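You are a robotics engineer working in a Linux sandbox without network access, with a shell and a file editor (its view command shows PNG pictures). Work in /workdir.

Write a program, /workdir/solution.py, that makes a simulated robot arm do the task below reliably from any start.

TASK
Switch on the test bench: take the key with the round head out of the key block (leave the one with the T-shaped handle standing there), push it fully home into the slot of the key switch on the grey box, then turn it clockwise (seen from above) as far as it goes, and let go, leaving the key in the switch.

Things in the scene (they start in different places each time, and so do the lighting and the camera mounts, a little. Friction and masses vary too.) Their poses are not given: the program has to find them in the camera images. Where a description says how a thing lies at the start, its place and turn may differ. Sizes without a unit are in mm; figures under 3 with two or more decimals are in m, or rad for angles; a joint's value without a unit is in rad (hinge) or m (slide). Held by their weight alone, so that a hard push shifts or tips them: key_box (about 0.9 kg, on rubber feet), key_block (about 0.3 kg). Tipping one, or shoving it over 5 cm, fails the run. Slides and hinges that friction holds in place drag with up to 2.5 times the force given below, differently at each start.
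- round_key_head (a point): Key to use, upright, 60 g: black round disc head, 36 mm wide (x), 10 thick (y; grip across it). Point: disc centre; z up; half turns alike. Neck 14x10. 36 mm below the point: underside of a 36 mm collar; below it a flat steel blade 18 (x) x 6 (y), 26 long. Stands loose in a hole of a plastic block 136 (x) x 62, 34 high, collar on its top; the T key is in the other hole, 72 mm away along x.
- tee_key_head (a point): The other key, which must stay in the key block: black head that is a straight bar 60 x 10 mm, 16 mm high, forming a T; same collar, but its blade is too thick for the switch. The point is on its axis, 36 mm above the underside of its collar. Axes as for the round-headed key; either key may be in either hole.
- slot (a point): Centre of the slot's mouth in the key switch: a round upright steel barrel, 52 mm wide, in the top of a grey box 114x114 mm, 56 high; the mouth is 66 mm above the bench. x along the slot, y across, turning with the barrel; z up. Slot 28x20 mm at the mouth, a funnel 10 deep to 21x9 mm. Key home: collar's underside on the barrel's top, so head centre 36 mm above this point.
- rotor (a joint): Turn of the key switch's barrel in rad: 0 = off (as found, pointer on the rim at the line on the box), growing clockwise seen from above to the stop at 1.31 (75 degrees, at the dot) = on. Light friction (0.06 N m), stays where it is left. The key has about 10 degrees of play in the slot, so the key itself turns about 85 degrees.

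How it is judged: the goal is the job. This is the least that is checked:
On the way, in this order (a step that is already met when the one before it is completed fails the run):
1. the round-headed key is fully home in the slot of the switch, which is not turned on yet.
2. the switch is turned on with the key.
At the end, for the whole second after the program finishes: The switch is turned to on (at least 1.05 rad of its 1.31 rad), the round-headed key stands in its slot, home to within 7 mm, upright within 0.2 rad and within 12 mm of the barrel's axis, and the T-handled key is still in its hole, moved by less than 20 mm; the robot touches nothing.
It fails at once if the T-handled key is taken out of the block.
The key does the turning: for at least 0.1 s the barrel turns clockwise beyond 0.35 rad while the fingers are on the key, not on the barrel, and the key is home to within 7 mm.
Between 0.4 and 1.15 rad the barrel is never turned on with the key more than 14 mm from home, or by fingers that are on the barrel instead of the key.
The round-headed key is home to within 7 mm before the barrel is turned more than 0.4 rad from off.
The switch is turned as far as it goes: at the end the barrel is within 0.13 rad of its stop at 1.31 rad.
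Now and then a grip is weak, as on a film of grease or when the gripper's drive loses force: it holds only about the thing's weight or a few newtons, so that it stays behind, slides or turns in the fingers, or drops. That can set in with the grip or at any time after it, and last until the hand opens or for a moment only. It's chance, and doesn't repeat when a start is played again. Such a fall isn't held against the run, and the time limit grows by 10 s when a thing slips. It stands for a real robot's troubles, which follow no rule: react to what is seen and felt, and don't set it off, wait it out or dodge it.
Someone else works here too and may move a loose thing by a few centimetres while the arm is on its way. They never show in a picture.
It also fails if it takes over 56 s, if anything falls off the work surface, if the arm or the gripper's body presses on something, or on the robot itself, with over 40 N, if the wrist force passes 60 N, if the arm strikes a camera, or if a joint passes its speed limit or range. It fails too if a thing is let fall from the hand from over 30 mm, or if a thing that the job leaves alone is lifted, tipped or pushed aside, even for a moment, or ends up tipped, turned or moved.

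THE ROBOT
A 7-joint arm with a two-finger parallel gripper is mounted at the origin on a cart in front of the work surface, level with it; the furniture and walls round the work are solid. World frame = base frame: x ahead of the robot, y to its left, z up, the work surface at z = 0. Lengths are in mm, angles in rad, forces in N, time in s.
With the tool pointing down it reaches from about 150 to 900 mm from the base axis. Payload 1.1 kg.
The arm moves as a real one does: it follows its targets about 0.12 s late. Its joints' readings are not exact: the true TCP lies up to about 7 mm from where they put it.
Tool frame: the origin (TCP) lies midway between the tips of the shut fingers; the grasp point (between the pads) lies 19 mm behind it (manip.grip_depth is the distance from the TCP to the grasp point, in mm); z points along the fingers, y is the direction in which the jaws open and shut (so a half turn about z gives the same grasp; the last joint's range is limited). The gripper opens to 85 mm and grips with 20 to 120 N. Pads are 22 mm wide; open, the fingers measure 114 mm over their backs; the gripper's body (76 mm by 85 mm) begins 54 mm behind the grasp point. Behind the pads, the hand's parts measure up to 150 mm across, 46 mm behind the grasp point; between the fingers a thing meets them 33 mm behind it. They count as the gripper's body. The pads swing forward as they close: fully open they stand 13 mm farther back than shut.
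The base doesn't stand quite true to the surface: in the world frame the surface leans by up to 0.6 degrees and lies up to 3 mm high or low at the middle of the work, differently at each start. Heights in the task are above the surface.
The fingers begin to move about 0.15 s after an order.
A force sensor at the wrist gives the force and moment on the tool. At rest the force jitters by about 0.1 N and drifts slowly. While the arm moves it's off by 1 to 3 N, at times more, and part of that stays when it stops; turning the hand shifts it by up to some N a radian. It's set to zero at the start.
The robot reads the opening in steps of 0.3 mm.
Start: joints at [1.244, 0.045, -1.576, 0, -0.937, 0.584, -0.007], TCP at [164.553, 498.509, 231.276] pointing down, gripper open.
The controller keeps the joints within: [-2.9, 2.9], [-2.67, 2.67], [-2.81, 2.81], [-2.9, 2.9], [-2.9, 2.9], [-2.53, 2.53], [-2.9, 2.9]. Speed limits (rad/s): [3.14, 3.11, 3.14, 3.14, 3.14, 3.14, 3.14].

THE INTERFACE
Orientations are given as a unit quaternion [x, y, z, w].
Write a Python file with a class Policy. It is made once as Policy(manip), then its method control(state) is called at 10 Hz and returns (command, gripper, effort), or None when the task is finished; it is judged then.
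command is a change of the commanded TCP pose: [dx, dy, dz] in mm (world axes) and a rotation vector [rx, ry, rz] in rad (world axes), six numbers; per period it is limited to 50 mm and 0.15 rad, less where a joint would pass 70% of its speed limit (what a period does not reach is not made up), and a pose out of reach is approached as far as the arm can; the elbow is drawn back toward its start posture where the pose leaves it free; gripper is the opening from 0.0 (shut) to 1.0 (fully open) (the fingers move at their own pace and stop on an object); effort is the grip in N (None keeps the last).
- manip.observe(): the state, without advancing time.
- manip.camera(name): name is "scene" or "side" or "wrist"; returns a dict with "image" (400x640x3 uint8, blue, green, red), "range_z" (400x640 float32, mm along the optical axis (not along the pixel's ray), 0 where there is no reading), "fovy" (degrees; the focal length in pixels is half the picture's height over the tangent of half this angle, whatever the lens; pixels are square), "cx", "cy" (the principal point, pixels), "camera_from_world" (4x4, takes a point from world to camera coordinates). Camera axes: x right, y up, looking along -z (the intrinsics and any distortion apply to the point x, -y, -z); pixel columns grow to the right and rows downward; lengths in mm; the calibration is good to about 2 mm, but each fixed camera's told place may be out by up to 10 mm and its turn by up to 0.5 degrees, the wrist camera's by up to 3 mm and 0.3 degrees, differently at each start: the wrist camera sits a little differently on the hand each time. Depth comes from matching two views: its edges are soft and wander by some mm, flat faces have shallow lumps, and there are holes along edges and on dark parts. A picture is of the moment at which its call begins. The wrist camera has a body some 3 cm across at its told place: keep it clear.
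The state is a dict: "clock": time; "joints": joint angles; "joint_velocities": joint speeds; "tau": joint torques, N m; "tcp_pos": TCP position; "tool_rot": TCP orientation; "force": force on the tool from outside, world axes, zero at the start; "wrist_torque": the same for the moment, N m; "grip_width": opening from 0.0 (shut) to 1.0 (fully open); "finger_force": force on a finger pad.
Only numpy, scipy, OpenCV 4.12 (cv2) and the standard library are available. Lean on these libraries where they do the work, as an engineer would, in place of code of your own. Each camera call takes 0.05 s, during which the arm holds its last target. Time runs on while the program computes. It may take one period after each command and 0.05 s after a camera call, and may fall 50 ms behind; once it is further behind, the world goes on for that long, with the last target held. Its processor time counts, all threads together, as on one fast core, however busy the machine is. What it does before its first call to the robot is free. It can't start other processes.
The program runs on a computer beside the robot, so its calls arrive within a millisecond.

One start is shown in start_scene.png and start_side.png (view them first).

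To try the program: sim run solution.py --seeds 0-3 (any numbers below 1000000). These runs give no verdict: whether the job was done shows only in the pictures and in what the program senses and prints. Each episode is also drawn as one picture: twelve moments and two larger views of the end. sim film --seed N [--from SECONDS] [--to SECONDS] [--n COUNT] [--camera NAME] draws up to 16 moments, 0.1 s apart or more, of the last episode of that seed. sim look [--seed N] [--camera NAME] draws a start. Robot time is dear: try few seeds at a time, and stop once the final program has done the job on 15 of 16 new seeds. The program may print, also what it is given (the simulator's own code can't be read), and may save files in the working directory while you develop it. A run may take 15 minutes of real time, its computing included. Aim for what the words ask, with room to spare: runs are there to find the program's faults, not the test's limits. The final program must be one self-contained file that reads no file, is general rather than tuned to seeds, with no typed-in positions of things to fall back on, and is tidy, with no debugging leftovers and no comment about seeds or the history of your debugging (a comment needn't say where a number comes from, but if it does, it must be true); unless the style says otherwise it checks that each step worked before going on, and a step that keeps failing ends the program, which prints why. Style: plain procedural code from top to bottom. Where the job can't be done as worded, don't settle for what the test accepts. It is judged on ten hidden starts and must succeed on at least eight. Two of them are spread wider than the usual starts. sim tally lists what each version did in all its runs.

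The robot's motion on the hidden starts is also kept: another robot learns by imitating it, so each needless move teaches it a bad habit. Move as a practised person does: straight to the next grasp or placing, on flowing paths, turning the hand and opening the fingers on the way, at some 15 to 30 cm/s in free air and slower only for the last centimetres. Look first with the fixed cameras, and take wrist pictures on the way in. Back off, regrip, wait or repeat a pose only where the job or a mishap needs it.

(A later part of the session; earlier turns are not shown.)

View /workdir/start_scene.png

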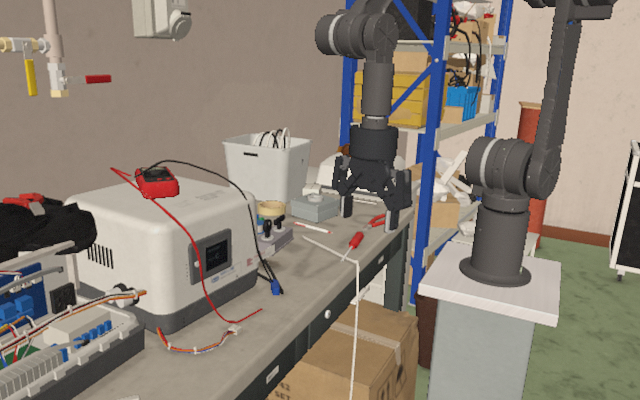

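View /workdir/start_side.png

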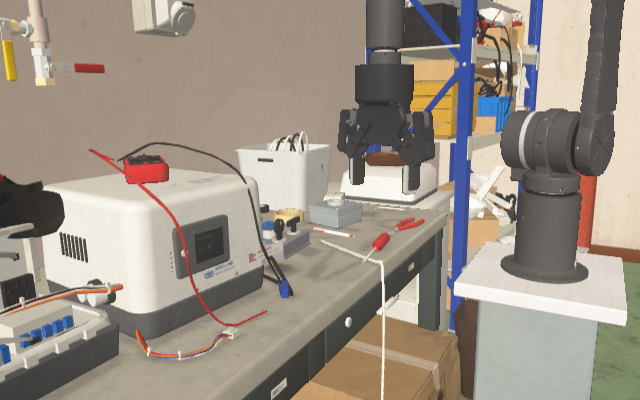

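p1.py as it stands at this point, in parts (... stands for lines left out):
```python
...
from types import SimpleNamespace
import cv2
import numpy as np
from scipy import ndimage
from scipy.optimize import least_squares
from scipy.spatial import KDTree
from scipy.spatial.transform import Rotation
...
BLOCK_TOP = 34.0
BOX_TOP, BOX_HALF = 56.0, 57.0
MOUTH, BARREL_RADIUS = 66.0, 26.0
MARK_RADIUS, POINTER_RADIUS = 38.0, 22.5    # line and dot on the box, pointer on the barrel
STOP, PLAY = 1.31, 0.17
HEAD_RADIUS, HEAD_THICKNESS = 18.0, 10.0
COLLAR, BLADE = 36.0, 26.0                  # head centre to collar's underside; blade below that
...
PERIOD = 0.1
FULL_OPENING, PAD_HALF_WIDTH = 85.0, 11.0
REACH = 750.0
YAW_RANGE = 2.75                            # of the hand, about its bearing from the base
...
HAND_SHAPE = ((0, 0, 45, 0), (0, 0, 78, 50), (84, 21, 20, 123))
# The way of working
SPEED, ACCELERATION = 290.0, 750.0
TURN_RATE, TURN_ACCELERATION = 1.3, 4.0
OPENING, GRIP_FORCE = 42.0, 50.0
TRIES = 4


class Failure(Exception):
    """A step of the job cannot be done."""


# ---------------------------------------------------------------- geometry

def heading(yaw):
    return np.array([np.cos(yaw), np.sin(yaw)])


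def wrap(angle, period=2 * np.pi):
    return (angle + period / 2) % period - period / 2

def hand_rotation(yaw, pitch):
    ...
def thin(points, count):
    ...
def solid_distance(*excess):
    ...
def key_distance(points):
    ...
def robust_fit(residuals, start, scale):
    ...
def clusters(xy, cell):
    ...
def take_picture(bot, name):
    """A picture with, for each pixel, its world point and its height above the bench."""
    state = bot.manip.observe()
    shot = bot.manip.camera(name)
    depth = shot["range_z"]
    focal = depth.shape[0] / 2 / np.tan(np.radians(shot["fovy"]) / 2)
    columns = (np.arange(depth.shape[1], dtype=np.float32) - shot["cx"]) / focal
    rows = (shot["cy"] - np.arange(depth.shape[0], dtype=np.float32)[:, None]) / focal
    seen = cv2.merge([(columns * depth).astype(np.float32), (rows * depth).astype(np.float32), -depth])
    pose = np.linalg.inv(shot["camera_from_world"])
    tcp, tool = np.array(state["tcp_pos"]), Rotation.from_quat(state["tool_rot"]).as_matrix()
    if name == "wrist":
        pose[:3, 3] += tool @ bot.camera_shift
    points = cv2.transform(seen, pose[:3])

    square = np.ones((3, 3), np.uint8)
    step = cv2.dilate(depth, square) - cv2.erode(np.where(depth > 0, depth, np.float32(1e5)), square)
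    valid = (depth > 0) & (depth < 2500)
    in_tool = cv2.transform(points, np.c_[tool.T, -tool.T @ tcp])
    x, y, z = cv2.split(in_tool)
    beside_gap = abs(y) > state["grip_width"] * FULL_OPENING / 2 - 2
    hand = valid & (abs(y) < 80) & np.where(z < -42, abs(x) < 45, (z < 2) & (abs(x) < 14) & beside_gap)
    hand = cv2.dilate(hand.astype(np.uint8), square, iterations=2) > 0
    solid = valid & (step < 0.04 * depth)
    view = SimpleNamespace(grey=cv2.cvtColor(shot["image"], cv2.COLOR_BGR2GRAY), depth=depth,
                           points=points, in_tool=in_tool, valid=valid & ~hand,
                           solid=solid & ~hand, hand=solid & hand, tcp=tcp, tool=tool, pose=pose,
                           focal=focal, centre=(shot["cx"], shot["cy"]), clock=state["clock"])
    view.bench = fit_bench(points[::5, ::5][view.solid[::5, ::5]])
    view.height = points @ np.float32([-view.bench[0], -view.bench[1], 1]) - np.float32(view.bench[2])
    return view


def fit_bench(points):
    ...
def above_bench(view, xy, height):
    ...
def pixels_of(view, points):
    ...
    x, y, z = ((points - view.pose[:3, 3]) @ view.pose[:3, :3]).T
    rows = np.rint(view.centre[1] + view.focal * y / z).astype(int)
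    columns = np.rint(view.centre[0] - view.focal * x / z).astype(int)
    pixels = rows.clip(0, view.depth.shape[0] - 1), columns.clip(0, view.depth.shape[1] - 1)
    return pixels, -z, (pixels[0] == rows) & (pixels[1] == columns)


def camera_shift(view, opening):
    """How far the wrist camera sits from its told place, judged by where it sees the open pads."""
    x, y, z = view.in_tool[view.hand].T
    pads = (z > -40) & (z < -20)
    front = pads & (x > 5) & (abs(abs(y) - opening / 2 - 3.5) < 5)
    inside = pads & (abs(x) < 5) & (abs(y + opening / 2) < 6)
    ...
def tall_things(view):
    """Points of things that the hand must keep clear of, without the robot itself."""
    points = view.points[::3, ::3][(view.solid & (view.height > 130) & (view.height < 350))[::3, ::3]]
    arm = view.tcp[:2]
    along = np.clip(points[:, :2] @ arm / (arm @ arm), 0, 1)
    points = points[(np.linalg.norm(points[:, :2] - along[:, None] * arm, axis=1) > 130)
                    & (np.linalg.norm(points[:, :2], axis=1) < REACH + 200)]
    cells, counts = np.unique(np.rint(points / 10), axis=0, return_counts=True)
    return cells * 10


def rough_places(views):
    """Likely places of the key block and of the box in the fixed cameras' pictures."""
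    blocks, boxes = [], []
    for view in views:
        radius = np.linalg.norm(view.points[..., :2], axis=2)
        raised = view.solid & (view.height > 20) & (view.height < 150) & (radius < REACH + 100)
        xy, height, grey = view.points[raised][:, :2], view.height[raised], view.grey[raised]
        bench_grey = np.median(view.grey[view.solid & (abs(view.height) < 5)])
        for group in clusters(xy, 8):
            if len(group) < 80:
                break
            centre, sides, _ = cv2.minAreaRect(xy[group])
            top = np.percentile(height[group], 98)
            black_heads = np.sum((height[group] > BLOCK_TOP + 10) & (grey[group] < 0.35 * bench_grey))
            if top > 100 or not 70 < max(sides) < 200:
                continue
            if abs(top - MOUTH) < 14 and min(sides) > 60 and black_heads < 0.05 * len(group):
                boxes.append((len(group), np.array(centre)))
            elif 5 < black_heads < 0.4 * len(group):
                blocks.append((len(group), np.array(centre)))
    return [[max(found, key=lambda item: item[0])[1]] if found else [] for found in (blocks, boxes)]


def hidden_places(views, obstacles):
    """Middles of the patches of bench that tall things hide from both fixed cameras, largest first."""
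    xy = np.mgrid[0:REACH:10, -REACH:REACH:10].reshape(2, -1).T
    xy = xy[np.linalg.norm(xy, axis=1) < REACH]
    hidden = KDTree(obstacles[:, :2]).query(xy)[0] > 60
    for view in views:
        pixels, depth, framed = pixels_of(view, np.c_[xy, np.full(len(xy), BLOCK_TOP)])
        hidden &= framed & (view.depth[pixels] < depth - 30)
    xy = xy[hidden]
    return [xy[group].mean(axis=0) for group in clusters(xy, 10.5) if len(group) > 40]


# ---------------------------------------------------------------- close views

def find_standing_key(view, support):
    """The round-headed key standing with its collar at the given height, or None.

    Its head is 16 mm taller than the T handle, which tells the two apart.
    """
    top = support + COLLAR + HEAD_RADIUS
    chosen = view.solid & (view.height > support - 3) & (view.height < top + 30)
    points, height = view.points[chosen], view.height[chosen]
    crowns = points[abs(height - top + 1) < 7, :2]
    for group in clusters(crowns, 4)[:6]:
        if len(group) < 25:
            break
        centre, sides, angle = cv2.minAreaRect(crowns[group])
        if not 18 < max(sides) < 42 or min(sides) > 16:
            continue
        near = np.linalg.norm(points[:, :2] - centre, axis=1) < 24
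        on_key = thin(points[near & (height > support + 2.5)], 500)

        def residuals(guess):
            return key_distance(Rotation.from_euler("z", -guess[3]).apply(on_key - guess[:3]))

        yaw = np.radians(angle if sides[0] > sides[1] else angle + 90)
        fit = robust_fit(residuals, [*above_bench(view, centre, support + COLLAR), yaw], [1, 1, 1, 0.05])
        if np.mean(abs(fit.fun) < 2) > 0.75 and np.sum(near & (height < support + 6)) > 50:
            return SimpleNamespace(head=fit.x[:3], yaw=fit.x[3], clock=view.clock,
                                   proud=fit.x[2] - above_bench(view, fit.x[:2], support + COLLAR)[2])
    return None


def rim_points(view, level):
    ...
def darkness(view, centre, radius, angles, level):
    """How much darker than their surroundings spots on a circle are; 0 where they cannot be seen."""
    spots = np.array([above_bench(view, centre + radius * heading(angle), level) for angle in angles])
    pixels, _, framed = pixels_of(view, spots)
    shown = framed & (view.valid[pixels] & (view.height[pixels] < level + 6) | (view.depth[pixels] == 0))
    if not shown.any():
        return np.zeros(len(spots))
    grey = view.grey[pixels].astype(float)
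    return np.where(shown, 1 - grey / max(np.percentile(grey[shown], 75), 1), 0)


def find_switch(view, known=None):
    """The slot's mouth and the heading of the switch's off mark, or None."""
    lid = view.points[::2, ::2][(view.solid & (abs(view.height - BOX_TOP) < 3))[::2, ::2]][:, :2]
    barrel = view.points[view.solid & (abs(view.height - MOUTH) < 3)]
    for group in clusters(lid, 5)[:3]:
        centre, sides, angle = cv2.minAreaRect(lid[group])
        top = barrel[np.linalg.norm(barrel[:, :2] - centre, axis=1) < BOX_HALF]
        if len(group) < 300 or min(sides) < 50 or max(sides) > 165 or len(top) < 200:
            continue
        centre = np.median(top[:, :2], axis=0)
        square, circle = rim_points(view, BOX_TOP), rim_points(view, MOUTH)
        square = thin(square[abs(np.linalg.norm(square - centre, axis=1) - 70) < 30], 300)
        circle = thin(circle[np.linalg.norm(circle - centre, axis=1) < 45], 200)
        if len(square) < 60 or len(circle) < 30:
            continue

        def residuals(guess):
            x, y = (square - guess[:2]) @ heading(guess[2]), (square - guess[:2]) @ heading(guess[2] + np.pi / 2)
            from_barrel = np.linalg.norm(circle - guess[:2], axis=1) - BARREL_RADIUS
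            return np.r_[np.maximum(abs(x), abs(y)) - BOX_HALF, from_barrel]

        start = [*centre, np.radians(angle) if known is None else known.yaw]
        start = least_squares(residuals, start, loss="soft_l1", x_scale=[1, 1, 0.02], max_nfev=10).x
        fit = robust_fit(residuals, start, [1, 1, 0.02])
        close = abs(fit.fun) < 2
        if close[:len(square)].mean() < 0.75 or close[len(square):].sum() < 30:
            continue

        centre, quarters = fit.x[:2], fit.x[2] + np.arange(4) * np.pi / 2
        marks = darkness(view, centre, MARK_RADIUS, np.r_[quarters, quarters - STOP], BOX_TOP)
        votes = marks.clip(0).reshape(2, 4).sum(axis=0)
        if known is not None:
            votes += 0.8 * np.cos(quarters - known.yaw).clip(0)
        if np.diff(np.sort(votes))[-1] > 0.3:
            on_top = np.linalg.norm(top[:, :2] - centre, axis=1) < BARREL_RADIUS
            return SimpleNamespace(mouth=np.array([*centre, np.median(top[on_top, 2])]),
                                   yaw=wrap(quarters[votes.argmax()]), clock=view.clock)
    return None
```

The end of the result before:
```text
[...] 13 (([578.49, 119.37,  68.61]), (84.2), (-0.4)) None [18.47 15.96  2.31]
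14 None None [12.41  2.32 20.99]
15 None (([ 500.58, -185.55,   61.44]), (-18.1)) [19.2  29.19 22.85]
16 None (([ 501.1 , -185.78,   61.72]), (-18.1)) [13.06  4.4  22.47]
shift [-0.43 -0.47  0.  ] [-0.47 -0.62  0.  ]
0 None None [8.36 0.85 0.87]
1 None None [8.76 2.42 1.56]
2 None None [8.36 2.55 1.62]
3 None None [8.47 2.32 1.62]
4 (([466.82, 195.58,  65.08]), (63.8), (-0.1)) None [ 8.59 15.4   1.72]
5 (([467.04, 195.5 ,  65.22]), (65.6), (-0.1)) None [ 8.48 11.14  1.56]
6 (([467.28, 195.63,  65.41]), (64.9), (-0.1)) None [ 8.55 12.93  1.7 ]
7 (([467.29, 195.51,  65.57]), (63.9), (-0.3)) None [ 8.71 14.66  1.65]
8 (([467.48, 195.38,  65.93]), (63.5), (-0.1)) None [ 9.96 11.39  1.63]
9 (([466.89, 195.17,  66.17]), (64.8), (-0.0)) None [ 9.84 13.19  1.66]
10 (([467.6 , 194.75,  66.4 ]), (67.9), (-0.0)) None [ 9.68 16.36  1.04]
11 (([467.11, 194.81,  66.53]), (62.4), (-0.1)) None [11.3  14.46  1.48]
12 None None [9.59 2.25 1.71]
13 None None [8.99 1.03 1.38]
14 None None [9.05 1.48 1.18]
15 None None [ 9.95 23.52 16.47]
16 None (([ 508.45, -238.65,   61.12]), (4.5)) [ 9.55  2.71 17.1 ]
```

```bash
cd /workdir; python3 - <<'E'
s=open('p1.py').read()
s=s.replace('''        if np.mean(abs(fit.fun) < 2) > 0.75 and np.sum(near & (height < support + 6)) > 50:
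''','''        around = height[abs(np.linalg.norm(points[:, :2] - fit.x[:2], axis=1) - 23) < 3]
        if np.mean(abs(fit.fun) < 2) > 0.75 and np.sum(around < support + 3) > max(30, 0.7 * len(around)):
''')
s=s.replace('''    shown = framed & (view.valid[pixels] & (view.height[pixels] < level + 6) | (view.depth[pixels] == 0))
''','''    in_front = (view.depth > 0) & (view.height > level + 6)
    shown = framed & (cv2.dilate(in_front.astype(np.uint8), np.ones((9, 9), np.uint8))[pixels] == 0)
    if level == MOUTH:
        shown = shown
''').replace('''    if level == MOUTH:
        shown = shown
''','')
s=s.replace('''            votes += 0.8 * np.cos(quarters - known.yaw).clip(0)
        if np.diff(np.sort(votes))[-1] > 0.3:''','''            votes += known.lead * (np.cos(quarters - known.yaw) > 0.7)
        lead = np.diff(np.sort(votes))[-1]
        if lead > 0.3:''').replace('''yaw=wrap(quarters[votes.argmax()]), clock=view.clock)''','''yaw=wrap(quarters[votes.argmax()]), lead=lead, clock=view.clock)''')
s=s.replace('''    hidden = KDTree(obstacles[:, :2]).query(xy)[0] > 60
''','''    level = thin(np.vstack([view.points[view.solid & (abs(view.height) < 5)] for view in views]), 10000)[:, :2]
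    bench = level[clusters(level, 25)[0]]
    hidden = (KDTree(bench).query(xy)[0] < 150) & (KDTree(obstacles[:, :2]).query(xy)[0] > 60)
''')
s=s.replace('''    cells, counts = np.unique(np.rint(points / 10), axis=0, return_counts=True)
    return cells * 10''','''    return np.unique(np.rint(points / 10), axis=0) * 10''')
s=s.replace('''class Failure(Exception):
    """A step of the job cannot be done."""
''','''class Failure(Exception):
    """The job cannot be done."""


class Mishap(Exception):
    """A step went wrong in a way that taking hold of the key afresh may mend."""
''')
open('p1.py','w').write(s)
E
cat > p2.py <<'E'


def find_held_key(view, seat, above):
    """The key's seat in the fingers (head centre in the tool frame, and lean), or None."""
    x, y, z = cv2.split(view.in_tool)
    chosen = view.solid & (abs(y) < 20) & (abs(x) < 55) & (z > -42) & (z < 55) & (view.height > above + 2.5)
    points = thin(view.in_tool[chosen], 400)
    if len(points) < 60:
        return None

    def residuals(guess):
        turn = Rotation.from_euler("YXZ", [guess[2], np.pi, seat.twist])
        return key_distance(turn.apply(points - [guess[0], 0, guess[1]], inverse=True))

    for slid, swung in ((0, 0), (10, 0), (5, 0.4), (5, -0.4)):
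        start = [seat.head[0], seat.head[2] + slid, seat.lean + swung]
        fit = robust_fit(residuals, start, [1, 1, 0.04])
        if np.mean(abs(fit.fun) < 1.5) > 0.75:
            return SimpleNamespace(head=np.array([fit.x[0], 0, fit.x[1]]), lean=fit.x[2], twist=seat.twist)
    return None


# ---------------------------------------------------------------- moving

def move(bot, velocity):
    """Move the commanded pose at this velocity for one period."""
    before = bot.pose
    bot.velocity = np.array(velocity, float)
    bot.pose = before + bot.velocity * PERIOD
    turn = hand_rotation(*bot.pose[3:]) * hand_rotation(*before[3:]).inv()
    bot.state = yield [*(bot.pose - before)[:3], *turn.as_rotvec()], bot.opening / FULL_OPENING, bot.grip_force


def braking_speed(distance, deceleration, end_speed=0.0):
    """The speed from which one can still slow down within the distance."""
    half_step = deceleration * PERIOD / 2
    speed = np.sqrt((half_step + end_speed) ** 2 + 2 * deceleration * abs(distance)) - half_step
    return min(speed, abs(distance) / PERIOD + end_speed)


def ease(bot, velocity):
    """Move for one period at a velocity as near to this one as gentle acceleration allows."""
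    change = np.array(velocity, float) - bot.velocity
    change[:3] *= min(1, 1.3 * ACCELERATION * PERIOD / (np.linalg.norm(change[:3]) + 1e-9))
    change[3:] = change[3:].clip(-1.3 * TURN_ACCELERATION * PERIOD, 1.3 * TURN_ACCELERATION * PERIOD)
    yield from move(bot, bot.velocity + change)


def lowest_clear(bot, pose):
    """The lowest TCP height at which the hand keeps clear of the tall things at this place."""
    lowest = -np.inf
    for x, y, radius, underside in HAND_SHAPE:
        centre = pose[:2] + x * heading(pose[3]) + y * heading(pose[3] - np.pi / 2)
        under = bot.obstacle_tree.query_ball_point(centre, radius + 25)
        if under:
            lowest = max(lowest, bot.obstacles[under, 2].max() + 20 - underside)
    return lowest


def swoop_velocity(bot, goal, hover, end_speed=0.0):
    """Velocity along a curve that ends straight down on the goal.

    The hand stays `hover` above the goal until it is lined up, and above whatever is in its way.
    """
    gap = goal - bot.pose
    across = np.linalg.norm(gap[:2])
    off_line = across + 40 * abs(gap[3:]).sum()
    ahead = [bot.pose + gap * min(1, distance / (across + 1e-9)) for distance in (0, 40, 80, 120)]
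    floor = max(goal[2] + hover * np.clip((off_line - 3) / 8, 0, 1), *(lowest_clear(bot, pose) for pose in ahead))

    direction = np.r_[gap[:2], 0.3 * gap[2]]
    speed = min(SPEED, braking_speed(np.linalg.norm(gap[:3]), ACCELERATION, end_speed))
    velocity = direction * speed / (np.linalg.norm(direction) + 1e-9)
    velocity[:2] *= min(1, braking_speed(across, ACCELERATION) / (np.linalg.norm(velocity[:2]) + 1e-9))
    spare = bot.pose[2] - floor
    if floor > goal[2] + 1 or spare < 0 and end_speed == 0:
        velocity[2] = max(velocity[2], -np.sign(spare) * min(braking_speed(spare, ACCELERATION), 0.6 * SPEED))

    time_left = max(0.6 * across / SPEED, 0.1)
    rates = [np.sign(angle) * min(TURN_RATE, abs(angle) / time_left, braking_speed(angle, TURN_ACCELERATION))
             for angle in gap[3:]]
    return np.r_[velocity, rates]


def arrived(bot, goal, within=0.7):
    return np.linalg.norm((goal - bot.pose)[:3]) < within and abs(goal - bot.pose)[3:].max() < 0.03


def choose_yaw(bot, position, axis, further=0.0):
    """Of the hand's two headings along an axis, the nearer one with room for wrist and camera.

    `further` is how far the hand is to turn on from there.
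    """
    bearing = np.arctan2(position[1], position[0])

    def cost(yaw):
        sweep = yaw + np.linspace(0, further, 4)
        blocked = max(lowest_clear(bot, np.r_[position, angle]) for angle in sweep) > position[2]
        return abs(yaw - bot.pose[3]) + 10 * blocked + 100 * (abs(sweep - bearing).max() > YAW_RANGE)

    return min(bearing + wrap(axis - bearing, np.pi) + np.array([-np.pi, 0, np.pi]), key=cost)


def hand_pose_for(seat, head, yaw):
    """The hand pose that holds the key upright with its head here."""
    return np.r_[head - hand_rotation(yaw, -seat.lean).apply(seat.head), yaw, -seat.lean]


def grip_width(bot):
    return bot.state["grip_width"] * FULL_OPENING


def wrench(bot):
    """Force on the hand, and moment about the vertical."""
    return np.r_[bot.state["force"], bot.state["wrist_torque"][2]]


def give_way(force, dead_band, gain):
    """Sideways velocity that yields to the part of a force beyond the dead band."""
    size = np.linalg.norm(force)
    return force * min(gain * max(size - dead_band, 0), 15) / (size + 1e-9)


# ---------------------------------------------------------------- the steps

def look_around(bot):
    """Take the overview, and check the wrist camera's mounting against the fingers."""
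    views = [take_picture(bot, name) for name in ("scene", "side")]
    bot.obstacles = np.vstack([tall_things(view) for view in views])
    bot.obstacle_tree = KDTree(bot.obstacles[:, :2])
    blocks, boxes = rough_places(views)
    hidden = hidden_places(views, bot.obstacles)
    bot.key_places, bot.box_places = blocks + hidden, boxes + hidden
    bot.camera_shift = camera_shift(take_picture(bot, "wrist"), grip_width(bot))


def search_goal(bot, places, height, yaw, what):
    """A pose over the next place where a thing may be; a place is struck off once looked at."""
    if places and np.linalg.norm(places[0] - bot.pose[:2]) < 3 and abs(bot.pose[2] - height) < 40:
        places.pop(0)
    if not places:
        raise Failure(f"{what} is nowhere to be seen")
    return np.r_[places[0], height, yaw, 0]


def reach_for_key(bot):
    """Bring the open fingers round the key's head, following it with the wrist camera."""
    seat = SimpleNamespace(head=np.array([0, 0, -bot.manip.grip_depth - 1.5]), lean=0.0, twist=0.0)
    bot.opening = OPENING
    key, places = None, list(bot.key_places)
    for step in range(150):
        if step % 3 == 0 and (step > 0 or bot.switch) and (key is None or bot.pose[2] > key.head[2]):
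            view = take_picture(bot, "wrist")
            seen = find_standing_key(view, BLOCK_TOP) or (find_standing_key(view, MOUTH) if bot.switch else None)
            if seen and key and np.linalg.norm(seen.head - key.head) < 3:
                seen.yaw += 0.5 * wrap(key.yaw - seen.yaw, np.pi)
            key = seen or key
        if key is None:
            goal = search_goal(bot, places, 190, bot.pose[3], "the round-headed key")
            yield from ease(bot, swoop_velocity(bot, goal, 0))
            continue
        goal = hand_pose_for(seat, key.head, 0.0)
        goal[3] = choose_yaw(bot, goal[:3], key.yaw, -turn_left(bot, key.yaw) if key.support == MOUTH else 0)
        if arrived(bot, goal):
            return key, seat
        yield from ease(bot, swoop_velocity(bot, goal, hover=52))
    raise Failure("the hand cannot get at the key")


def close_fingers(bot, thickness):
    bot.opening = 0.0
    for _ in range(15):
        width = grip_width(bot)
        yield from move(bot, np.zeros(5))
        if abs(grip_width(bot) - width) < 1 and bot.state["finger_force"] > 1 and width < thickness + 5:
            break
    if abs(grip_width(bot) - thickness) > 3:
        raise Mishap(f"the fingers closed to {grip_width(bot):.0f} mm, not on the key's head")


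def carry_to_slot(bot, seat, key):
    """Draw the key out and bring its blade just over the slot, watching both key and box."""
    start, places = bot.pose.copy(), list(bot.box_places)
    missed = 0
    for step in range(150):
        lifted = bot.pose[2] - start[2]
        away = np.linalg.norm((bot.pose - start)[:2])
        if grip_width(bot) < HEAD_THICKNESS - 4:
            raise Mishap("the key slipped out of the fingers")
        if step % 2 == 0 and step > 0:
            view = take_picture(bot, "wrist")
            held = find_held_key(view, seat, BLOCK_TOP if away < 60 else MOUTH)
            seat = held or seat
            if away > 10:
                bot.switch = find_switch(view, bot.switch) or bot.switch

        if bot.switch is None:
            goal = search_goal(bot, places, 170, np.arctan2(places[0][1], places[0][0]) if places else 0, "the switch")
            velocity = swoop_velocity(bot, goal, 0)
        else:
            head = bot.switch.mouth + [0, 0, COLLAR + BLADE + 3]
            yaw = choose_yaw(bot, head, bot.switch.yaw + seat.twist, -STOP - PLAY)
            goal = hand_pose_for(seat, head, yaw)
            gap = goal - bot.pose
            if np.linalg.norm(gap[:2]) < 1 and gap[2] > -2 and abs(gap[3:]).max() < 0.03:
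                return seat
            velocity = swoop_velocity(bot, goal, hover=25, end_speed=35)
        if away < 100 and lifted < 95:
            free = np.clip((lifted - 35) / 55, 0, 1)
            velocity *= free
            velocity[2] = max(velocity[2], min(200, braking_speed(105 - lifted, ACCELERATION)))
        yield from ease(bot, velocity)
    raise Failure("the hand cannot get to the switch")


def push_home(bot, seat):
    """Lower the blade into the slot, yielding sideways, until the collar bears on the barrel."""
    home = hand_pose_for(seat, bot.switch.mouth + [0, 0, COLLAR], bot.pose[3])
    yield from move(bot, [0, 0, -35, 0, 0])
    free = wrench(bot)
    for _ in range(60):
        load = wrench(bot) - free
        if load[2] > 5:
            break
        speed = np.clip((bot.pose[2] - home[2] - 1) / 0.15, 8, 35)
        yield from move(bot, [*give_way(load[:2], 2, 1.5), -speed, 0, 0])
    print("home", bot.state["tcp_pos"][2] - home[2], bot.pose[2] - home[2])
    return free


def turn_left(bot, yaw):
    """How far a key at this heading in the slot has yet to turn."""
    return wrap(yaw - bot.switch.yaw + STOP + PLAY - 0.8, np.pi) + 0.8


def turn_key(bot, seat, free):
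    """Turn the key clockwise about its own axis until the stop is felt."""
    end = bot.pose[3] - turn_left(bot, bot.pose[3])
    for _ in range(80):
        load = wrench(bot) - free
        left = bot.pose[3] - end
        if left < 0.3 and load[3] > 0.3 or left < -0.15:
            break
        rate = min(1.0, bot.velocity[3] * -1 + TURN_ACCELERATION * PERIOD, max((left - 0.03) / 0.2, 0.15))
        arm = hand_rotation(*bot.pose[3:]).apply(seat.head)
        swing = rate * np.array([-arm[1], arm[0]])
        rise = np.clip(0.5 * (load[2] - 4), -3, 5)
        yield from move(bot, [*(swing + give_way(load[:2], 4, 1.0)), rise, -rate, 0])
    print("turned", left, load)


def let_go(bot):
    """Open the fingers and rise clear of the key."""
    bot.opening = OPENING
    for _ in range(8):
        yield from move(bot, np.zeros(5))
        if grip_width(bot) > HEAD_THICKNESS + 6:
            break
    goal = bot.pose + [0, 0, 65, 0, 0]
    while not arrived(bot, goal):
        yield from ease(bot, [0, 0, min(200, braking_speed(goal[2] - bot.pose[2], ACCELERATION)), 0, 0])


def job(bot):
    look_around(bot)
    key, seat = yield from reach_for_key(bot)
    yield from close_fingers(bot, HEAD_THICKNESS)
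    seat = yield from carry_to_slot(bot, seat, key)
    free = yield from push_home(bot, seat)
    yield from turn_key(bot, seat, free)
    yield from let_go(bot)
    view = take_picture(bot, "wrist")
    print(find_standing_key(view, MOUTH), find_switch(view, bot.switch))


class Policy:
    def __init__(self, manip):
        state = manip.observe()
        x_axis = Rotation.from_quat(state["tool_rot"]).apply([1, 0, 0])
        self.bot = SimpleNamespace(manip=manip, state=state, velocity=np.zeros(5), switch=None,
                                   pose=np.r_[state["tcp_pos"], np.arctan2(x_axis[1], x_axis[0]), 0],
                                   opening=FULL_OPENING, grip_force=GRIP_FORCE, camera_shift=np.zeros(3))
        self.steps = None

    def control(self, state):
        try:
            if self.steps is None:
                self.steps = job(self.bot)
                return next(self.steps)
            return self.steps.send(state)
        except StopIteration:
            return None
        except (Failure, Mishap) as reason:
            print(f"Stopped: {reason}.")
            return None
E
sed -i 's/yaw=fit.x\[3\], clock=view.clock,/yaw=fit.x[3], support=support, clock=view.clock,/' p1.py
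cat > devtail.py <<'E'


import pickle as _pk, os as _os, time as _t
np.set_printoptions(precision=2, suppress=True, linewidth=200)
_LOG=[]; _PICS=[]
def _fmt(r):
    if isinstance(r,SimpleNamespace): return ' '.join(f'{k}={np.round(v,2)}' for k,v in vars(r).items() if k!='clock' and not isinstance(v,(Rotation,str)))
    return str(r)
def _wrap(n):
    f=globals()[n]
    def g(*a,**k):
        r=f(*a,**k); _LOG.append(f'      {n}: {_fmt(r)}'); return r
    globals()[n]=g
for _n in ('find_standing_key','find_switch','find_held_key','rough_places','hidden_places','camera_shift','find_lying_key','pointer_angle'):
    if _n in globals(): _wrap(_n)
class _M:
    def __init__(s,m): s.m=m; s.grip_depth=m.grip_depth
    def observe(s): s.o=s.m.observe(); return s.o
    def camera(s,n):
        c=s.m.camera(n); _PICS.append((n,s.o,c)); return c
_P=Policy
class Policy(_P):
    def __init__(s,m): _P.__init__(s,_M(m))
    def control(s,st):
        g=s.steps; names=[]
        while g is not None and hasattr(g,'gi_code'):
            names.append(g.gi_code.co_name); g=g.gi_yieldfrom
        nm=[n for n in names if n not in('move','ease','job')]
        _LOG.append(f"{st['clock']:.2f} {(nm or ['-'])[-1][:8]:8} cmd{s.bot.pose} tcp{st['tcp_pos'].round(1)} F{st['force'].round(1)} T{st['wrist_torque']} w{st['grip_width']*85:.1f} ff{st['finger_force']:.0f} j{st['joints'][4:]}")
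        try:
            r=_P.control(s,st)
            if '_hook' in globals() and r is not None: r=_hook(s,st,r,nm)
        except Exception:
            import traceback; print(traceback.format_exc()); r=None
        if r is None:
            tag=str(_t.time_ns())[-13:-5]
            open(f'logs/{tag}.txt','w').write('\n'.join(_LOG)+'\n'); _pk.dump(_PICS,open(f'logs/{tag}.pkl','wb')); print('log',tag)
        return r
E
mkdir -p logs; cat p1.py p2.py > solution.py; cat solution.py devtail.py > dev.py; sim run dev.py --seeds 0-1; cat $(ls logs/*.txt | head -1)
```

```text
seed 0: ran (12.35 s)
  peaks (forces smoothed over 0.04 s; joint_speed as a share of its limit): {'wrist_N': 13.75, 'joint_speed': 0.49}
  printed:
    home -0.005627856342258042 -2.5067018579237157
    turned -0.14874999999999883 [-3.38 -1.98  5.84  0.36]
    namespace(head=array([ 465.35, -260.87,  102.95]), yaw=np.float64(1.2709115710863161), support=66.0, clock=11.0, proud=np.float64(0.12442509599230789)) namespace(mouth=array([ 465.83, -260.33,   66.97]), yaw=np.float64(-0.39553423136637855), lead=np.float64(9.32181356798053), clock=11.0)
    log 86721570
seed 1: ran (12.65 s)
  peaks (forces smoothed over 0.04 s; joint_speed as a share of its limit): {'wrist_N': 8.56, 'joint_speed': 0.46}
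  printed:
    home 0.4528608351812977 -1.6687665163552197
    turned -0.16374999999999873 [-1.31  3.13 -2.96  0.08]
    namespace(head=array([ 528.04, -203.71,  100.34]), yaw=np.float64(2.022468049152758), support=66.0, clock=11.3, proud=np.float64(0.40868975877643265)) namespace(mouth=array([ 527.69, -203.19,   64.2 ]), yaw=np.float64(0.2870375869344395), lead=np.float64(5.745692121512241), clock=11.3)
    log 86750018
seed 0 drawn, picture: /workdir/pics/film_14_0.png
seed 1 drawn, picture: /workdir/pics/film_14_1.png
2 run
0.00 -        cmd[164.4  498.15 230.6    1.25   0.  ] tcp[164.4 498.2 230.6] F[0. 0. 0.] T[-0.   -0.   -0.01] w85.1 ff0 j[-0.94  0.58 -0.01]
      rough_places: [[array([429.12, 195.17])], [array([ 453.67, -228.98])]]
      hidden_places: [array([641.83, 193.81]), array([ 481.22, -308.2 ])]
      camera_shift: [ 1.04 -1.55  0.  ]
0.25 reach_fo cmd[170.81 490.81 230.3    1.25   0.  ] tcp[165.  498.  231.1] F[-0.6  0.3 -0.4] T[0.03 0.05 0.  ] w85.1 ff0 j[-0.94  0.58 -0.01]
0.35 reach_fo cmd[183.64 476.14 229.71   1.25   0.  ] tcp[171.1 494.  233.1] F[-0.7  2.3  0.9] T[0.07 0.05 0.01] w79.5 ff0 j[-0.94  0.58 -0.03]
0.45 reach_fo cmd[202.71 454.31 228.78   1.25   0.  ] tcp[183.2 479.7 232.3] F[-0.4  0.8  0.6] T[ 0.03  0.05 -0.01] w65.8 ff0 j[-0.95  0.57 -0.06]
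      find_standing_key: head=[410.51 227.38  71.21] yaw=1.88 support=34.0 proud=-0.32
0.60 reach_fo cmd[222.   433.24 223.83   1.3    0.  ] tcp[204.4 455.4 231. ] F[-1.3  0.4  0.3] T[0.02 0.04 0.01] w43.9 ff0 j[-0.96  0.56 -0.12]
0.70 reach_fo cmd[241.26 412.21 218.53   1.4    0.  ] tcp[220.7 438.3 227.4] F[-1.5  0.4  0.1] T[0.04 0.05 0.01] w41.9 ff0 j[-0.96  0.55 -0.22]
0.80 reach_fo cmd[260.46 391.24 212.83   1.5    0.  ] tcp[239.5 417.5 222.2] F[-1.3  0.5 -0.5] T[0.   0.02 0.  ] w41.9 ff0 j[-0.96  0.54 -0.35]
      find_standing_key: head=[411.09 226.57  71.97] yaw=2.21 support=34.0 proud=-0.02
0.95 reach_fo cmd[279.59 370.32 206.69   1.62   0.  ] tcp[262.4 391.9 215.4] F[-2.  -0.1 -0.3] T[ 0.05  0.06 -0.01] w41.9 ff0 j[-0.97  0.53 -0.53]
1.05 reach_fo cmd[298.63 349.51 199.96   1.72   0.  ] tcp[278.5 375.  210.4] F[-1.7  0.6  0.2] T[0.01 0.06 0.01] w41.9 ff0 j[-0.97  0.52 -0.68]
1.15 reach_fo cmd[317.54 328.84 192.49   1.82   0.  ] tcp[296.7 354.2 203.7] F[-1.3  0.2 -0.1] T[-0.01  0.07  0.01] w41.9 ff0 j[-0.97  0.5  -0.84]
      find_standing_key: None
1.30 reach_fo cmd[336.27 308.37 184.04   1.9    0.  ] tcp[318.2 328.  194.5] F[-3.7  0.2 -0.3] T[ 0.01  0.12 -0.01] w41.9 ff0 j[-0.96  0.49 -1.02]
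1.40 reach_fo cmd[354.7  288.22 174.26   1.96   0.  ] tcp[334.4 311.9 189.1] F[-2.6  1.4 -0.2] T[0.03 0.1  0.01] w41.9 ff0 j[-0.96  0.48 -1.14]
1.50 reach_fo cmd[372.61 268.63 162.59   2.01   0.  ] tcp[352.6 292.6 181.1] F[-2.4  0.7  0.2] T[-0.01  0.1  -0.02] w41.9 ff0 j[-0.95  0.47 -1.27]
      find_standing_key: None
1.65 reach_fo cmd[389.52 250.15 147.98   2.04   0.  ] tcp[373.7 268.6 167.1] F[-3.   0.7  0.9] T[ 0.01  0.13 -0.01] w41.9 ff0 j[-0.94  0.45 -1.39]
1.75 reach_fo cmd[401.98 236.53 130.58   2.05   0.  ] tcp[388.2 254.5 155.5] F[-2.6  0.2 -0. ] T[-0.02  0.09 -0.  ] w41.9 ff0 j[-0.92  0.44 -1.46]
1.85 reach_fo cmd[409.38 228.44 113.93   2.05   0.  ] tcp[400.8 240.7 139.2] F[-1.9 -0.9 -0.4] T[-0.07  0.06 -0.01] w41.9 ff0 j[-0.9   0.42 -1.51]
      find_standing_key: head=[411.75 224.99  73.55] yaw=2.04 support=34.0 proud=-0.09
2.00 reach_fo cmd[411.75 224.99  96.53   2.04   0.  ] tcp[409.7 229.2 117.5] F[-2.9 -1.   0.4] T[-0.02  0.11  0.01] w41.9 ff0 j[-0.88  0.4  -1.54]
2.10 reach_fo cmd[411.75 224.99  74.55   2.04   0.  ] tcp[412.9 227.4 101.9] F[-2.8 -0.7  1.2] T[-0.02  0.1  -0.  ] w41.9 ff0 j[-0.86  0.38 -1.55]
2.20 reach_fo cmd[411.75 224.99  60.08   2.04   0.  ] tcp[412.3 226.2  80.8] F[-3.8 -0.7 -0.3] T[-0.01  0.11 -0.01] w41.9 ff0 j[-0.84  0.35 -1.55]
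2.30 reach_fo cmd[411.75 224.99  53.35   2.04   0.  ] tcp[410.6 225.3  63.7] F[-3.1  0.1 -0.5] T[-0.01  0.12  0.01] w41.9 ff0 j[-0.83  0.34 -1.55]
2.40 close_fi cmd[411.75 224.99  53.35   2.04   0.  ] tcp[410.3 225.1  55.3] F[-3.  -0.3 -1.1] T[-0.01  0.11  0.  ] w41.9 ff0 j[-0.82  0.33 -1.55]
2.50 close_fi cmd[411.75 224.99  53.35   2.04   0.  ] tcp[411.3 225.5  54. ] F[-3.  -0.6 -0.1] T[-0.02  0.09  0.01] w36.2 ff0 j[-0.82  0.32 -1.55]
2.60 close_fi cmd[411.75 224.99  53.35   2.04   0.  ] tcp[411.8 225.6  54.1] F[-2.8 -0.5 -0. ] T[-0.01  0.1  -0.01] w21.3 ff0 j[-0.82  0.32 -1.55]
2.70 close_fi cmd[411.75 224.99  53.35   2.04   0.  ] tcp[412.1 225.6  54.1] F[-3.  -0.2  2.9] T[0.04 0.1  0.01] w9.3 ff50 j[-0.82  0.32 -1.55]
2.80 close_fi cmd[411.75 224.99  53.35   2.04   0.  ] tcp[412.1 225.7  54.1] F[-3.3 -0.2  4.5] T[ 0.03  0.19 -0.01] w9.3 ff50 j[-0.82  0.32 -1.55]
2.90 carry_to cmd[411.75 224.99  63.1    2.04   0.  ] tcp[412.1 225.6  54.2] F[-2.5 -0.8 -1.3] T[-0.01  0.06  0.  ] w9.3 ff49 j[-0.82  0.32 -1.55]
3.00 carry_to cmd[411.75 224.99  82.6    2.04   0.  ] tcp[409.5 224.1  59.3] F[-3.6 -1.8 -2.3] T[-0.02  0.12  0.01] w9.3 ff49 j[-0.82  0.33 -1.55]
      find_held_key: head=[ -1.02   0.   -19.16] lean=0.01 twist=0.0
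3.15 carry_to cmd[411.75 224.99 102.6    2.04   0.  ] tcp[411.7 225.2  82.4] F[-2.2 -0.3 -1.7] T[0.   0.06 0.  ] w9.3 ff49 j[-0.85  0.36 -1.55]
3.25 carry_to cmd[412.44 217.51 122.6    2.01   0.  ] tcp[411.6 224.2  99.9] F[-2.8 -0.3 -0.8] T[ 0.02  0.11 -0.01] w9.3 ff49 j[-0.86  0.38 -1.55]
      find_held_key: head=[ -0.98   0.   -19.2 ] lean=0.02 twist=0.0
3.40 carry_to cmd[414.02 200.34 142.33   1.93   0.  ] tcp[414.  216.9 125. ] F[-3.   0.5 -0.6] T[0.09 0.09 0.01] w9.3 ff49 j[-0.89  0.41 -1.53]
3.50 carry_to cmd[416.48 173.79 159.47   1.8    0.  ] tcp[414.2 201.6 140.1] F[-2.1  1.2 -1.8] T[0.07 0.1  0.01] w9.3 ff49 j[-0.91  0.42 -1.48]
      find_held_key: head=[ -1.01   0.   -19.07] lean=0.02 twist=0.0
      find_switch: None
3.65 carry_to cmd[419.14 144.92 168.84   1.67   0.  ] tcp[418.1 173.1 160.8] F[-2.5  1.1 -0.9] T[0.09 0.08 0.02] w9.3 ff49 j[-0.93  0.44 -1.41]
3.75 carry_to cmd[421.81 116.04 170.     1.54   0.  ] tcp[421.5 149.7 169.6] F[-1.8  0.6 -0.7] T[0.04 0.06 0.01] w9.3 ff49 j[-0.95  0.45 -1.35]
      find_held_key: head=[ -0.89   0.   -19.12] lean=0.02 twist=0.0
      find_switch: None
3.90 carry_to cmd[424.47  87.16 170.     1.41   0.  ] tcp[426.1 116.1 174.9] F[-1.   0.5 -1.5] T[0.06 0.04 0.  ] w9.3 ff49 j[-0.96  0.45 -1.28]
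4.00 carry_to cmd[427.14  58.29 170.     1.28   0.  ] tcp[427.7  91.8 174.7] F[-1.7  1.4 -1.1] T[ 0.02  0.03 -0.01] w9.3 ff49 j[-0.96  0.45 -1.22]
      find_held_key: head=[ -0.97   0.   -19.1 ] lean=0.02 twist=0.0
      find_switch: None
4.15 carry_to cmd[429.81  29.41 170.     1.15   0.  ] tcp[430.1  57.6 174.5] F[-0.2  0.5 -1.1] T[ 0.07  0.04 -0.  ] w9.3 ff49 j[-0.96  0.45 -1.15]
4.25 carry_to cmd[432.47   0.53 170.     1.02   0.  ] tcp[432.4  33.6 174.6] F[ 0.4 -0.2 -0.1] T[ 0.04 -0.02 -0.01] w9.3 ff49 j[-0.96  0.45 -1.1 ]
      find_held_key: head=[ -0.9   0.  -19.1] lean=0.02 twist=0.0
      find_switch: None
4.40 carry_to cmd[435.14 -28.35 170.     0.89   0.  ] tcp[433.7  -0.4 174.5] F[ 0.1  1.  -0.3] T[ 0.05 -0.04 -0.01] w9.3 ff49 j[-0.96  0.45 -1.03]
4.50 carry_to cmd[437.81 -57.22 170.     0.76   0.  ] tcp[434.2 -24.2 173.9] F[ 0.9  0.2 -1.5] T[ 0.01 -0.02  0.  ] w9.3 ff49 j[-0.96  0.45 -0.97]
      find_held_key: head=[ -0.99   0.   -19.16] lean=0.01 twist=0.0
      find_switch: mouth=[ 466.29 -258.14   65.49] yaw=-0.38 lead=0.85
4.65 carry_to cmd[441.95 -85.81 167.5    0.63  -0.  ] tcp[437.2 -57.8 173.5] F[ 1.8  0.1 -1. ] T[ 0.05 -0.04 -0.02] w9.3 ff49 j[-0.96  0.45 -0.9 ]
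4.75 carry_to cmd[ 446.1  -114.38  164.71    0.5    -0.01] tcp[440.8 -80.8 172. ] F[ 1.3 -1.4  0.1] T[ 0.01 -0.07 -0.01] w9.3 ff49 j[-0.95  0.46 -0.83]
      find_held_key: head=[ -0.98   0.   -19.11] lean=0.02 twist=0.0
      find_switch: mouth=[ 467.74 -258.69   65.71] yaw=-0.37 lead=1.71
4.90 carry_to cmd[ 450.46 -142.88  161.57    0.37   -0.01] tcp[ 445.3 -114.6  168.5] F[ 2.3 -1.2 -0.5] T[ 0.   -0.05 -0.01] w9.3 ff49 j[-0.94  0.46 -0.75]
5.00 carry_to cmd[ 454.82 -171.31  157.89    0.24   -0.02] tcp[ 449.2 -137.6  166.2] F[ 3.  -1.7 -0.6] T[-0.01 -0.08 -0.02] w9.3 ff49 j[-0.93  0.47 -0.69]
      find_held_key: head=[ -1.01   0.   -19.19] lean=0.01 twist=0.0
      find_switch: mouth=[ 466.86 -258.59   66.06] yaw=-0.38 lead=3.28
5.15 carry_to cmd[ 458.96 -199.67  153.42    0.11   -0.01] tcp[ 454.2 -171.6  161.7] F[ 0.8 -1.8 -1.7] T[-0.   -0.08 -0.03] w9.3 ff49 j[-0.91  0.47 -0.6 ]
5.25 carry_to cmd[ 462.78 -225.83  147.5    -0.02   -0.01] tcp[ 457.5 -195.2  158.3] F[ 2.6 -4.1 -0. ] T[-0.07 -0.11 -0.02] w9.3 ff49 j[-0.9   0.48 -0.53]
      find_held_key: head=[ -0.97   0.   -19.14] lean=0.02 twist=0.0
      find_switch: mouth=[ 466.18 -258.81   66.43] yaw=-0.37 lead=4.95
5.40 carry_to cmd[ 465.03 -244.66  140.21   -0.15   -0.02] tcp[ 461.2 -226.3  151.3] F[ 2.  -2.3 -1.8] T[-0.09 -0.09 -0.03] w9.3 ff49 j[-0.88  0.48 -0.43]
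5.50 carry_to cmd[ 466.39 -256.04  137.27   -0.27   -0.02] tcp[ 463.1 -241.6  146.2] F[ 2.2 -4.3 -0.9] T[-0.13 -0.12 -0.04] w9.3 ff49 j[-0.88  0.48 -0.35]
      find_held_key: head=[ -1.05   0.   -19.05] lean=0.02 twist=0.0
      find_switch: mouth=[ 466.4  -259.44   66.7 ] yaw=-0.38 lead=6.49
5.65 carry_to cmd[ 467.01 -259.68  129.26   -0.34   -0.02] tcp[ 464.5 -256.4  140.6] F[ 2.4 -4.2  0.1] T[-0.16 -0.12 -0.05] w9.3 ff49 j[-0.87  0.49 -0.24]
5.75 carry_to cmd[ 467.01 -259.68  115.63   -0.38   -0.02] tcp[ 464.8 -259.9  135. ] F[ 2.3 -4.5 -0.2] T[-0.13 -0.06 -0.03] w9.3 ff49 j[-0.86  0.48 -0.19]
      find_held_key: head=[ -1.04   0.   -19.12] lean=0.02 twist=0.0
      find_switch: mouth=[ 466.61 -259.07   66.76] yaw=-0.38 lead=7.88
5.90 carry_to cmd[ 467.19 -259.3   110.06   -0.38   -0.02] tcp[ 467.2 -261.5  123.1] F[ 2.7 -5.2 -0.2] T[-0.16 -0.09 -0.03] w9.3 ff49 j[-0.85  0.47 -0.14]
6.00 push_hom cmd[ 467.19 -259.3   106.56   -0.38   -0.02] tcp[ 467.2 -260.9  115.9] F[ 3.5 -3.9 -0.5] T[-0.15 -0.12 -0.05] w9.3 ff49 j[-0.84  0.46 -0.14]
6.10 push_hom cmd[ 467.19 -259.3   103.06   -0.38   -0.02] tcp[ 466.9 -260.4  110.2] F[ 2.9 -3.8 -0.7] T[-0.15 -0.12 -0.03] w9.3 ff49 j[-0.84  0.46 -0.13]
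6.20 push_hom cmd[ 467.19 -259.3    99.56   -0.38   -0.02] tcp[ 466.9 -260.2  105.6] F[ 2.9 -4.5 -0.5] T[-0.13 -0.14 -0.04] w9.3 ff49 j[-0.83  0.45 -0.13]
6.30 push_hom cmd[ 467.19 -259.3    96.06   -0.38   -0.02] tcp[ 466.9 -260.   101.5] F[ 2.4 -4.6 -0.7] T[-0.15 -0.12 -0.03] w9.3 ff49 j[-0.83  0.45 -0.13]
6.40 push_hom cmd[ 467.19 -259.3    92.56   -0.38   -0.02] tcp[ 466.9 -259.8   97.6] F[ 2.7 -4.6 -0.9] T[-0.17 -0.11 -0.04] w9.3 ff49 j[-0.83  0.44 -0.13]
6.50 push_hom cmd[ 467.19 -259.3    89.06   -0.38   -0.02] tcp[ 467.1 -259.4   93.9] F[ 2.4 -4.4 -0.7] T[-0.15 -0.11 -0.02] w9.3 ff49 j[-0.82  0.44 -0.13]
6.60 push_hom cmd[ 467.19 -259.3    86.1    -0.38   -0.02] tcp[ 467.2 -259.2   90.4] F[ 2.7 -4.7 -0.7] T[-0.14 -0.11 -0.03] w9.3 ff49 j[-0.82  0.43 -0.13]
6.70 push_hom cmd[ 467.19 -259.3    85.12   -0.38   -0.02] tcp[ 467.1 -259.    87.4] F[ 3.2 -4.2 -0.8] T[-0.16 -0.12 -0.05] w9.3 ff49 j[-0.82  0.43 -0.13]
6.80 push_hom cmd[ 467.19 -259.3    84.32   -0.38   -0.02] tcp[ 467.1 -258.9   85.9] F[ 2.5 -4.3 -0.7] T[-0.13 -0.1  -0.06] w9.3 ff49 j[-0.82  0.43 -0.13]
6.90 push_hom cmd[ 467.19 -259.3    83.52   -0.38   -0.02] tcp[ 467.3 -259.    85.2] F[ 2.4 -4.4 -0.3] T[-0.15 -0.11 -0.04] w9.3 ff49 j[-0.82  0.43 -0.13]
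7.00 push_hom cmd[ 467.19 -259.3    82.72   -0.38   -0.02] tcp[ 467.4 -259.    84.4] F[ 2.6 -4.  -0.7] T[-0.15 -0.11 -0.05] w9.3 ff49 j[-0.82  0.43 -0.13]
7.10 push_hom cmd[ 467.19 -259.3    81.92   -0.38   -0.02] tcp[ 467.4 -259.    83.7] F[ 2.1 -3.9  3.8] T[-0.07 -0.04 -0.03] w9.3 ff50 j[-0.82  0.43 -0.13]
7.20 push_hom cmd[ 467.19 -259.3    81.12   -0.38   -0.02] tcp[ 467.6 -259.1   83.6] F[ 1.4 -3.6  7.8] T[ 0.01  0.07 -0.03] w9.3 ff51 j[-0.81  0.43 -0.13]
7.30 turn_key cmd[ 467.18 -259.32   81.33   -0.42   -0.02] tcp[ 467.9 -259.2   83.6] F[ 1.4 -3.7 10.6] T[ 0.09  0.09 -0.03] w9.3 ff51 j[-0.81  0.43 -0.12]
7.40 turn_key cmd[ 467.16 -259.36   81.69   -0.5    -0.02] tcp[ 468.1 -259.2   83.6] F[ 0.7 -5.7 11. ] T[-0.36  0.25  0.02] w9.3 ff51 j[-0.81  0.43 -0.09]
7.50 turn_key cmd[ 467.13 -259.42   82.06   -0.6    -0.02] tcp[ 468.1 -259.4   83.6] F[-1.5 -9.9 11.8] T[-1.25  0.78  0.06] w9.3 ff51 j[-0.81  0.42 -0.02]
7.60 turn_key cmd[ 466.85 -259.76   82.48   -0.7    -0.02] tcp[ 467.8 -259.8   83.6] F[-1.5 -9.5 11.7] T[-1.1   0.75  0.07] w9.3 ff51 j[-0.81  0.43  0.07]
7.70 turn_key cmd[ 466.58 -260.06   82.89   -0.8    -0.02] tcp[ 467.7 -260.1   83.6] F[-1.7 -9.6 11.9] T[-1.1   0.73  0.08] w9.3 ff51 j[-0.81  0.43  0.16]
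7.80 turn_key cmd[ 466.29 -260.37   83.31   -0.9    -0.02] tcp[ 467.6 -260.3   83.6] F[-1.1 -9.2 12.6] T[-0.99  0.64  0.07] w9.3 ff51 j[-0.81  0.42  0.26]
7.90 turn_key cmd[ 466.04 -260.64   83.76   -1.     -0.02] tcp[ 467.5 -260.4   83.6] F[-1.3 -8.7 13.1] T[-0.88  0.56  0.07] w9.3 ff51 j[-0.81  0.43  0.36]
8.00 turn_key cmd[ 465.79 -260.87   84.24   -1.1    -0.02] tcp[ 467.5 -260.5   83.5] F[-1.8 -9.2 12.7] T[-0.82  0.52  0.07] w9.3 ff51 j[-0.81  0.42  0.45]
8.10 turn_key cmd[ 465.5  -261.14   84.7    -1.2    -0.02] tcp[ 467.4 -260.6   83.6] F[-0.9 -8.8  9. ] T[-0.76  0.43  0.07] w9.3 ff51 j[-0.81  0.42  0.55]
8.20 turn_key cmd[ 465.27 -261.35   84.98   -1.3    -0.02] tcp[ 467.2 -260.7   83.6] F[-1.  -9.   6.3] T[-0.78  0.27  0.06] w9.3 ff50 j[-0.81  0.42  0.65]
8.30 turn_key cmd[ 465.03 -261.57   85.12   -1.4    -0.02] tcp[ 467.1 -260.8   83.6] F[ 0.4 -9.5  4.5] T[-0.78  0.09  0.05] w9.3 ff50 j[-0.81  0.42  0.75]
8.40 turn_key cmd[ 464.85 -261.79   85.17   -1.5    -0.02] tcp[ 466.9 -260.8   83.6] F[ 0.2 -9.5  4.1] T[-0.76 -0.03  0.06] w9.3 ff50 j[-0.81  0.42  0.84]
8.50 turn_key cmd[ 464.67 -262.01   85.2    -1.6    -0.02] tcp[ 466.8 -260.8   83.6] F[ 0.8 -8.9  3.1] T[-0.72 -0.14  0.03] w9.3 ff50 j[-0.81  0.42  0.94]
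8.60 turn_key cmd[ 464.53 -262.15   85.18   -1.7    -0.02] tcp[ 466.6 -260.8   83.6] F[ 0.8 -9.5  2.5] T[-0.69 -0.23  0.04] w9.3 ff50 j[-0.81  0.42  1.04]
8.70 turn_key cmd[ 464.39 -262.34   85.13   -1.76   -0.02] tcp[ 466.5 -260.9   83.6] F[ 0.4 -9.   3.2] T[-0.63 -0.23  0.04] w9.3 ff50 j[-0.81  0.41  1.13]
8.80 turn_key cmd[ 464.28 -262.5    85.11   -1.8    -0.02] tcp[ 466.5 -260.9   83.6] F[ 0.7 -8.2  2.9] T[-0.55 -0.25  0.01] w9.3 ff50 j[-0.81  0.41  1.2 ]
8.90 turn_key cmd[ 464.21 -262.59   85.08   -1.81   -0.02] tcp[ 466.4 -260.9   83.6] F[ 0.2 -8.2  3.1] T[-0.46 -0.26  0.01] w9.3 ff50 j[-0.81  0.41  1.24]
9.00 turn_key cmd[ 464.11 -262.7    85.06   -1.83   -0.02] tcp[ 466.2 -261.    83.7] F[ 1.8 -8.  -0.1] T[-0.39 -0.65  0.  ] w9.3 ff49 j[-0.81  0.41  1.26]
9.10 turn_key cmd[ 464.09 -262.73   84.88   -1.84   -0.02] tcp[ 465.6 -261.    83.8] F[ 1.3 -6.7 -2.8] T[-0.18 -0.6  -0.  ] w9.3 ff49 j[-0.81  0.41  1.28]
9.20 turn_key cmd[ 464.08 -262.73   84.58   -1.86   -0.02] tcp[ 465.  -261.4   84. ] F[ 1.5 -6.6 -2.6] T[-0.09 -0.57  0.01] w9.3 ff49 j[-0.81  0.41  1.29]
9.30 turn_key cmd[ 464.07 -262.72   84.28   -1.87   -0.02] tcp[ 464.8 -261.8   84.5] F[ 1.5 -6.5 -2.4] T[-0.1  -0.58  0.01] w9.3 ff49 j[-0.81  0.41  1.31]
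9.40 turn_key cmd[ 464.07 -262.72   83.99   -1.89   -0.02] tcp[ 464.5 -262.    84.6] F[ 1.3 -6.4 -2.5] T[-0.09 -0.54  0.03] w9.3 ff49 j[-0.81  0.41  1.32]
9.50 turn_key cmd[ 464.06 -262.72   83.69   -1.9    -0.02] tcp[ 464.3 -262.    84.6] F[ 1.5 -6.4 -2.2] T[-0.09 -0.64  0.01] w9.3 ff49 j[-0.81  0.41  1.34]
9.60 turn_key cmd[ 464.05 -262.72   83.4    -1.92   -0.02] tcp[ 464.3 -262.1   84.5] F[ 1.5 -5.9  0.1] T[ 0.08 -0.55  0.01] w9.3 ff49 j[-0.81  0.41  1.35]
9.70 turn_key cmd[ 464.04 -262.71   83.23   -1.93   -0.02] tcp[ 464.3 -262.1   84.5] F[ 0.9 -6.3  0.8] T[ 0.01 -0.47  0.02] w9.3 ff49 j[-0.81  0.41  1.37]
9.80 turn_key cmd[ 464.03 -262.71   83.09   -1.95   -0.02] tcp[ 464.3 -262.2   84.3] F[ 0.8 -6.2  1.6] T[-0.03 -0.45  0.04] w9.3 ff50 j[-0.81  0.41  1.38]
9.90 turn_key cmd[ 464.02 -262.71   83.     -1.96   -0.02] tcp[ 464.3 -262.3   84.3] F[ 0.4 -6.   2.8] T[-0.05 -0.45  0.12] w9.3 ff50 j[-0.81  0.41  1.4 ]
10.00 turn_key cmd[ 464.01 -262.7    82.96   -1.98   -0.02] tcp[ 464.3 -262.3   84.2] F[ 0.6 -6.2  3.6] T[-0.05 -0.44  0.15] w9.3 ff50 j[-0.81  0.41  1.41]
10.10 turn_key cmd[ 464.   -262.7    82.97   -1.99   -0.02] tcp[ 464.3 -262.3   84.1] F[ 0.4 -6.   5.1] T[-0.02 -0.41  0.25] w9.3 ff50 j[-0.81  0.41  1.43]
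10.20 turn_key cmd[ 464.   -262.7    83.05   -2.01   -0.02] tcp[ 464.3 -262.3   84.1] F[ 0.1 -5.9  5.3] T[-0.01 -0.36  0.31] w9.3 ff50 j[-0.81  0.41  1.44]
10.30 let_go   cmd[ 464.   -262.7    83.05   -2.01   -0.02] tcp[ 464.2 -262.3   84.1] F[ 0.3 -6.5  5. ] T[-0.09 -0.36  0.36] w9.3 ff50 j[-0.81  0.41  1.45]
10.40 let_go   cmd[ 464.   -262.7    83.05   -2.01   -0.02] tcp[ 463.8 -262.2   83.8] F[-1.7 -6.7  0.2] T[-0.25  0.06 -0.05] w15.3 ff0 j[-0.81  0.41  1.46]
10.50 let_go   cmd[ 464.   -262.7    83.05   -2.01   -0.02] tcp[ 463.2 -262.    83.2] F[-1.7 -6.7  0. ] T[-0.26  0.07 -0.07] w29.9 ff0 j[-0.81  0.41  1.46]
10.60 let_go   cmd[ 464.   -262.7    92.8    -2.01   -0.02] tcp[ 463.3 -262.1   83.6] F[-1.3 -6.9 -0.3] T[-0.25  0.06 -0.07] w41.9 ff0 j[-0.81  0.41  1.46]
10.70 let_go   cmd[ 464.   -262.7   112.3    -2.01   -0.02] tcp[ 461.6 -261.    89.8] F[-1.4 -7.1 -0.8] T[-0.24  0.09 -0.07] w41.9 ff0 j[-0.82  0.42  1.46]
10.80 let_go   cmd[ 464.   -262.7   132.01   -2.01   -0.02] tcp[ 462.2 -261.2  107.6] F[-2.7 -8.  -0.5] T[-0.25  0.07 -0.06] w41.9 ff0 j[-0.84  0.44  1.46]
10.90 let_go   cmd[ 464.   -262.7   144.22   -2.01   -0.02] tcp[ 464.6 -262.6  128.8] F[-1.  -7.5  0.2] T[-0.26  0.04 -0.05] w41.9 ff0 j[-0.85  0.46  1.46]
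11.00 let_go   cmd[ 464.   -262.7   148.05   -2.01   -0.02] tcp[ 465.7 -263.1  143.2] F[-1.5 -7.1  0.2] T[-0.25  0.07 -0.08] w41.9 ff0 j[-0.86  0.48  1.46]
      find_standing_key: head=[ 465.35 -260.87  102.95] yaw=1.27 support=66.0 proud=0.12
      find_switch: mouth=[ 465.83 -260.33   66.97] yaw=-0.4 lead=9.32
```

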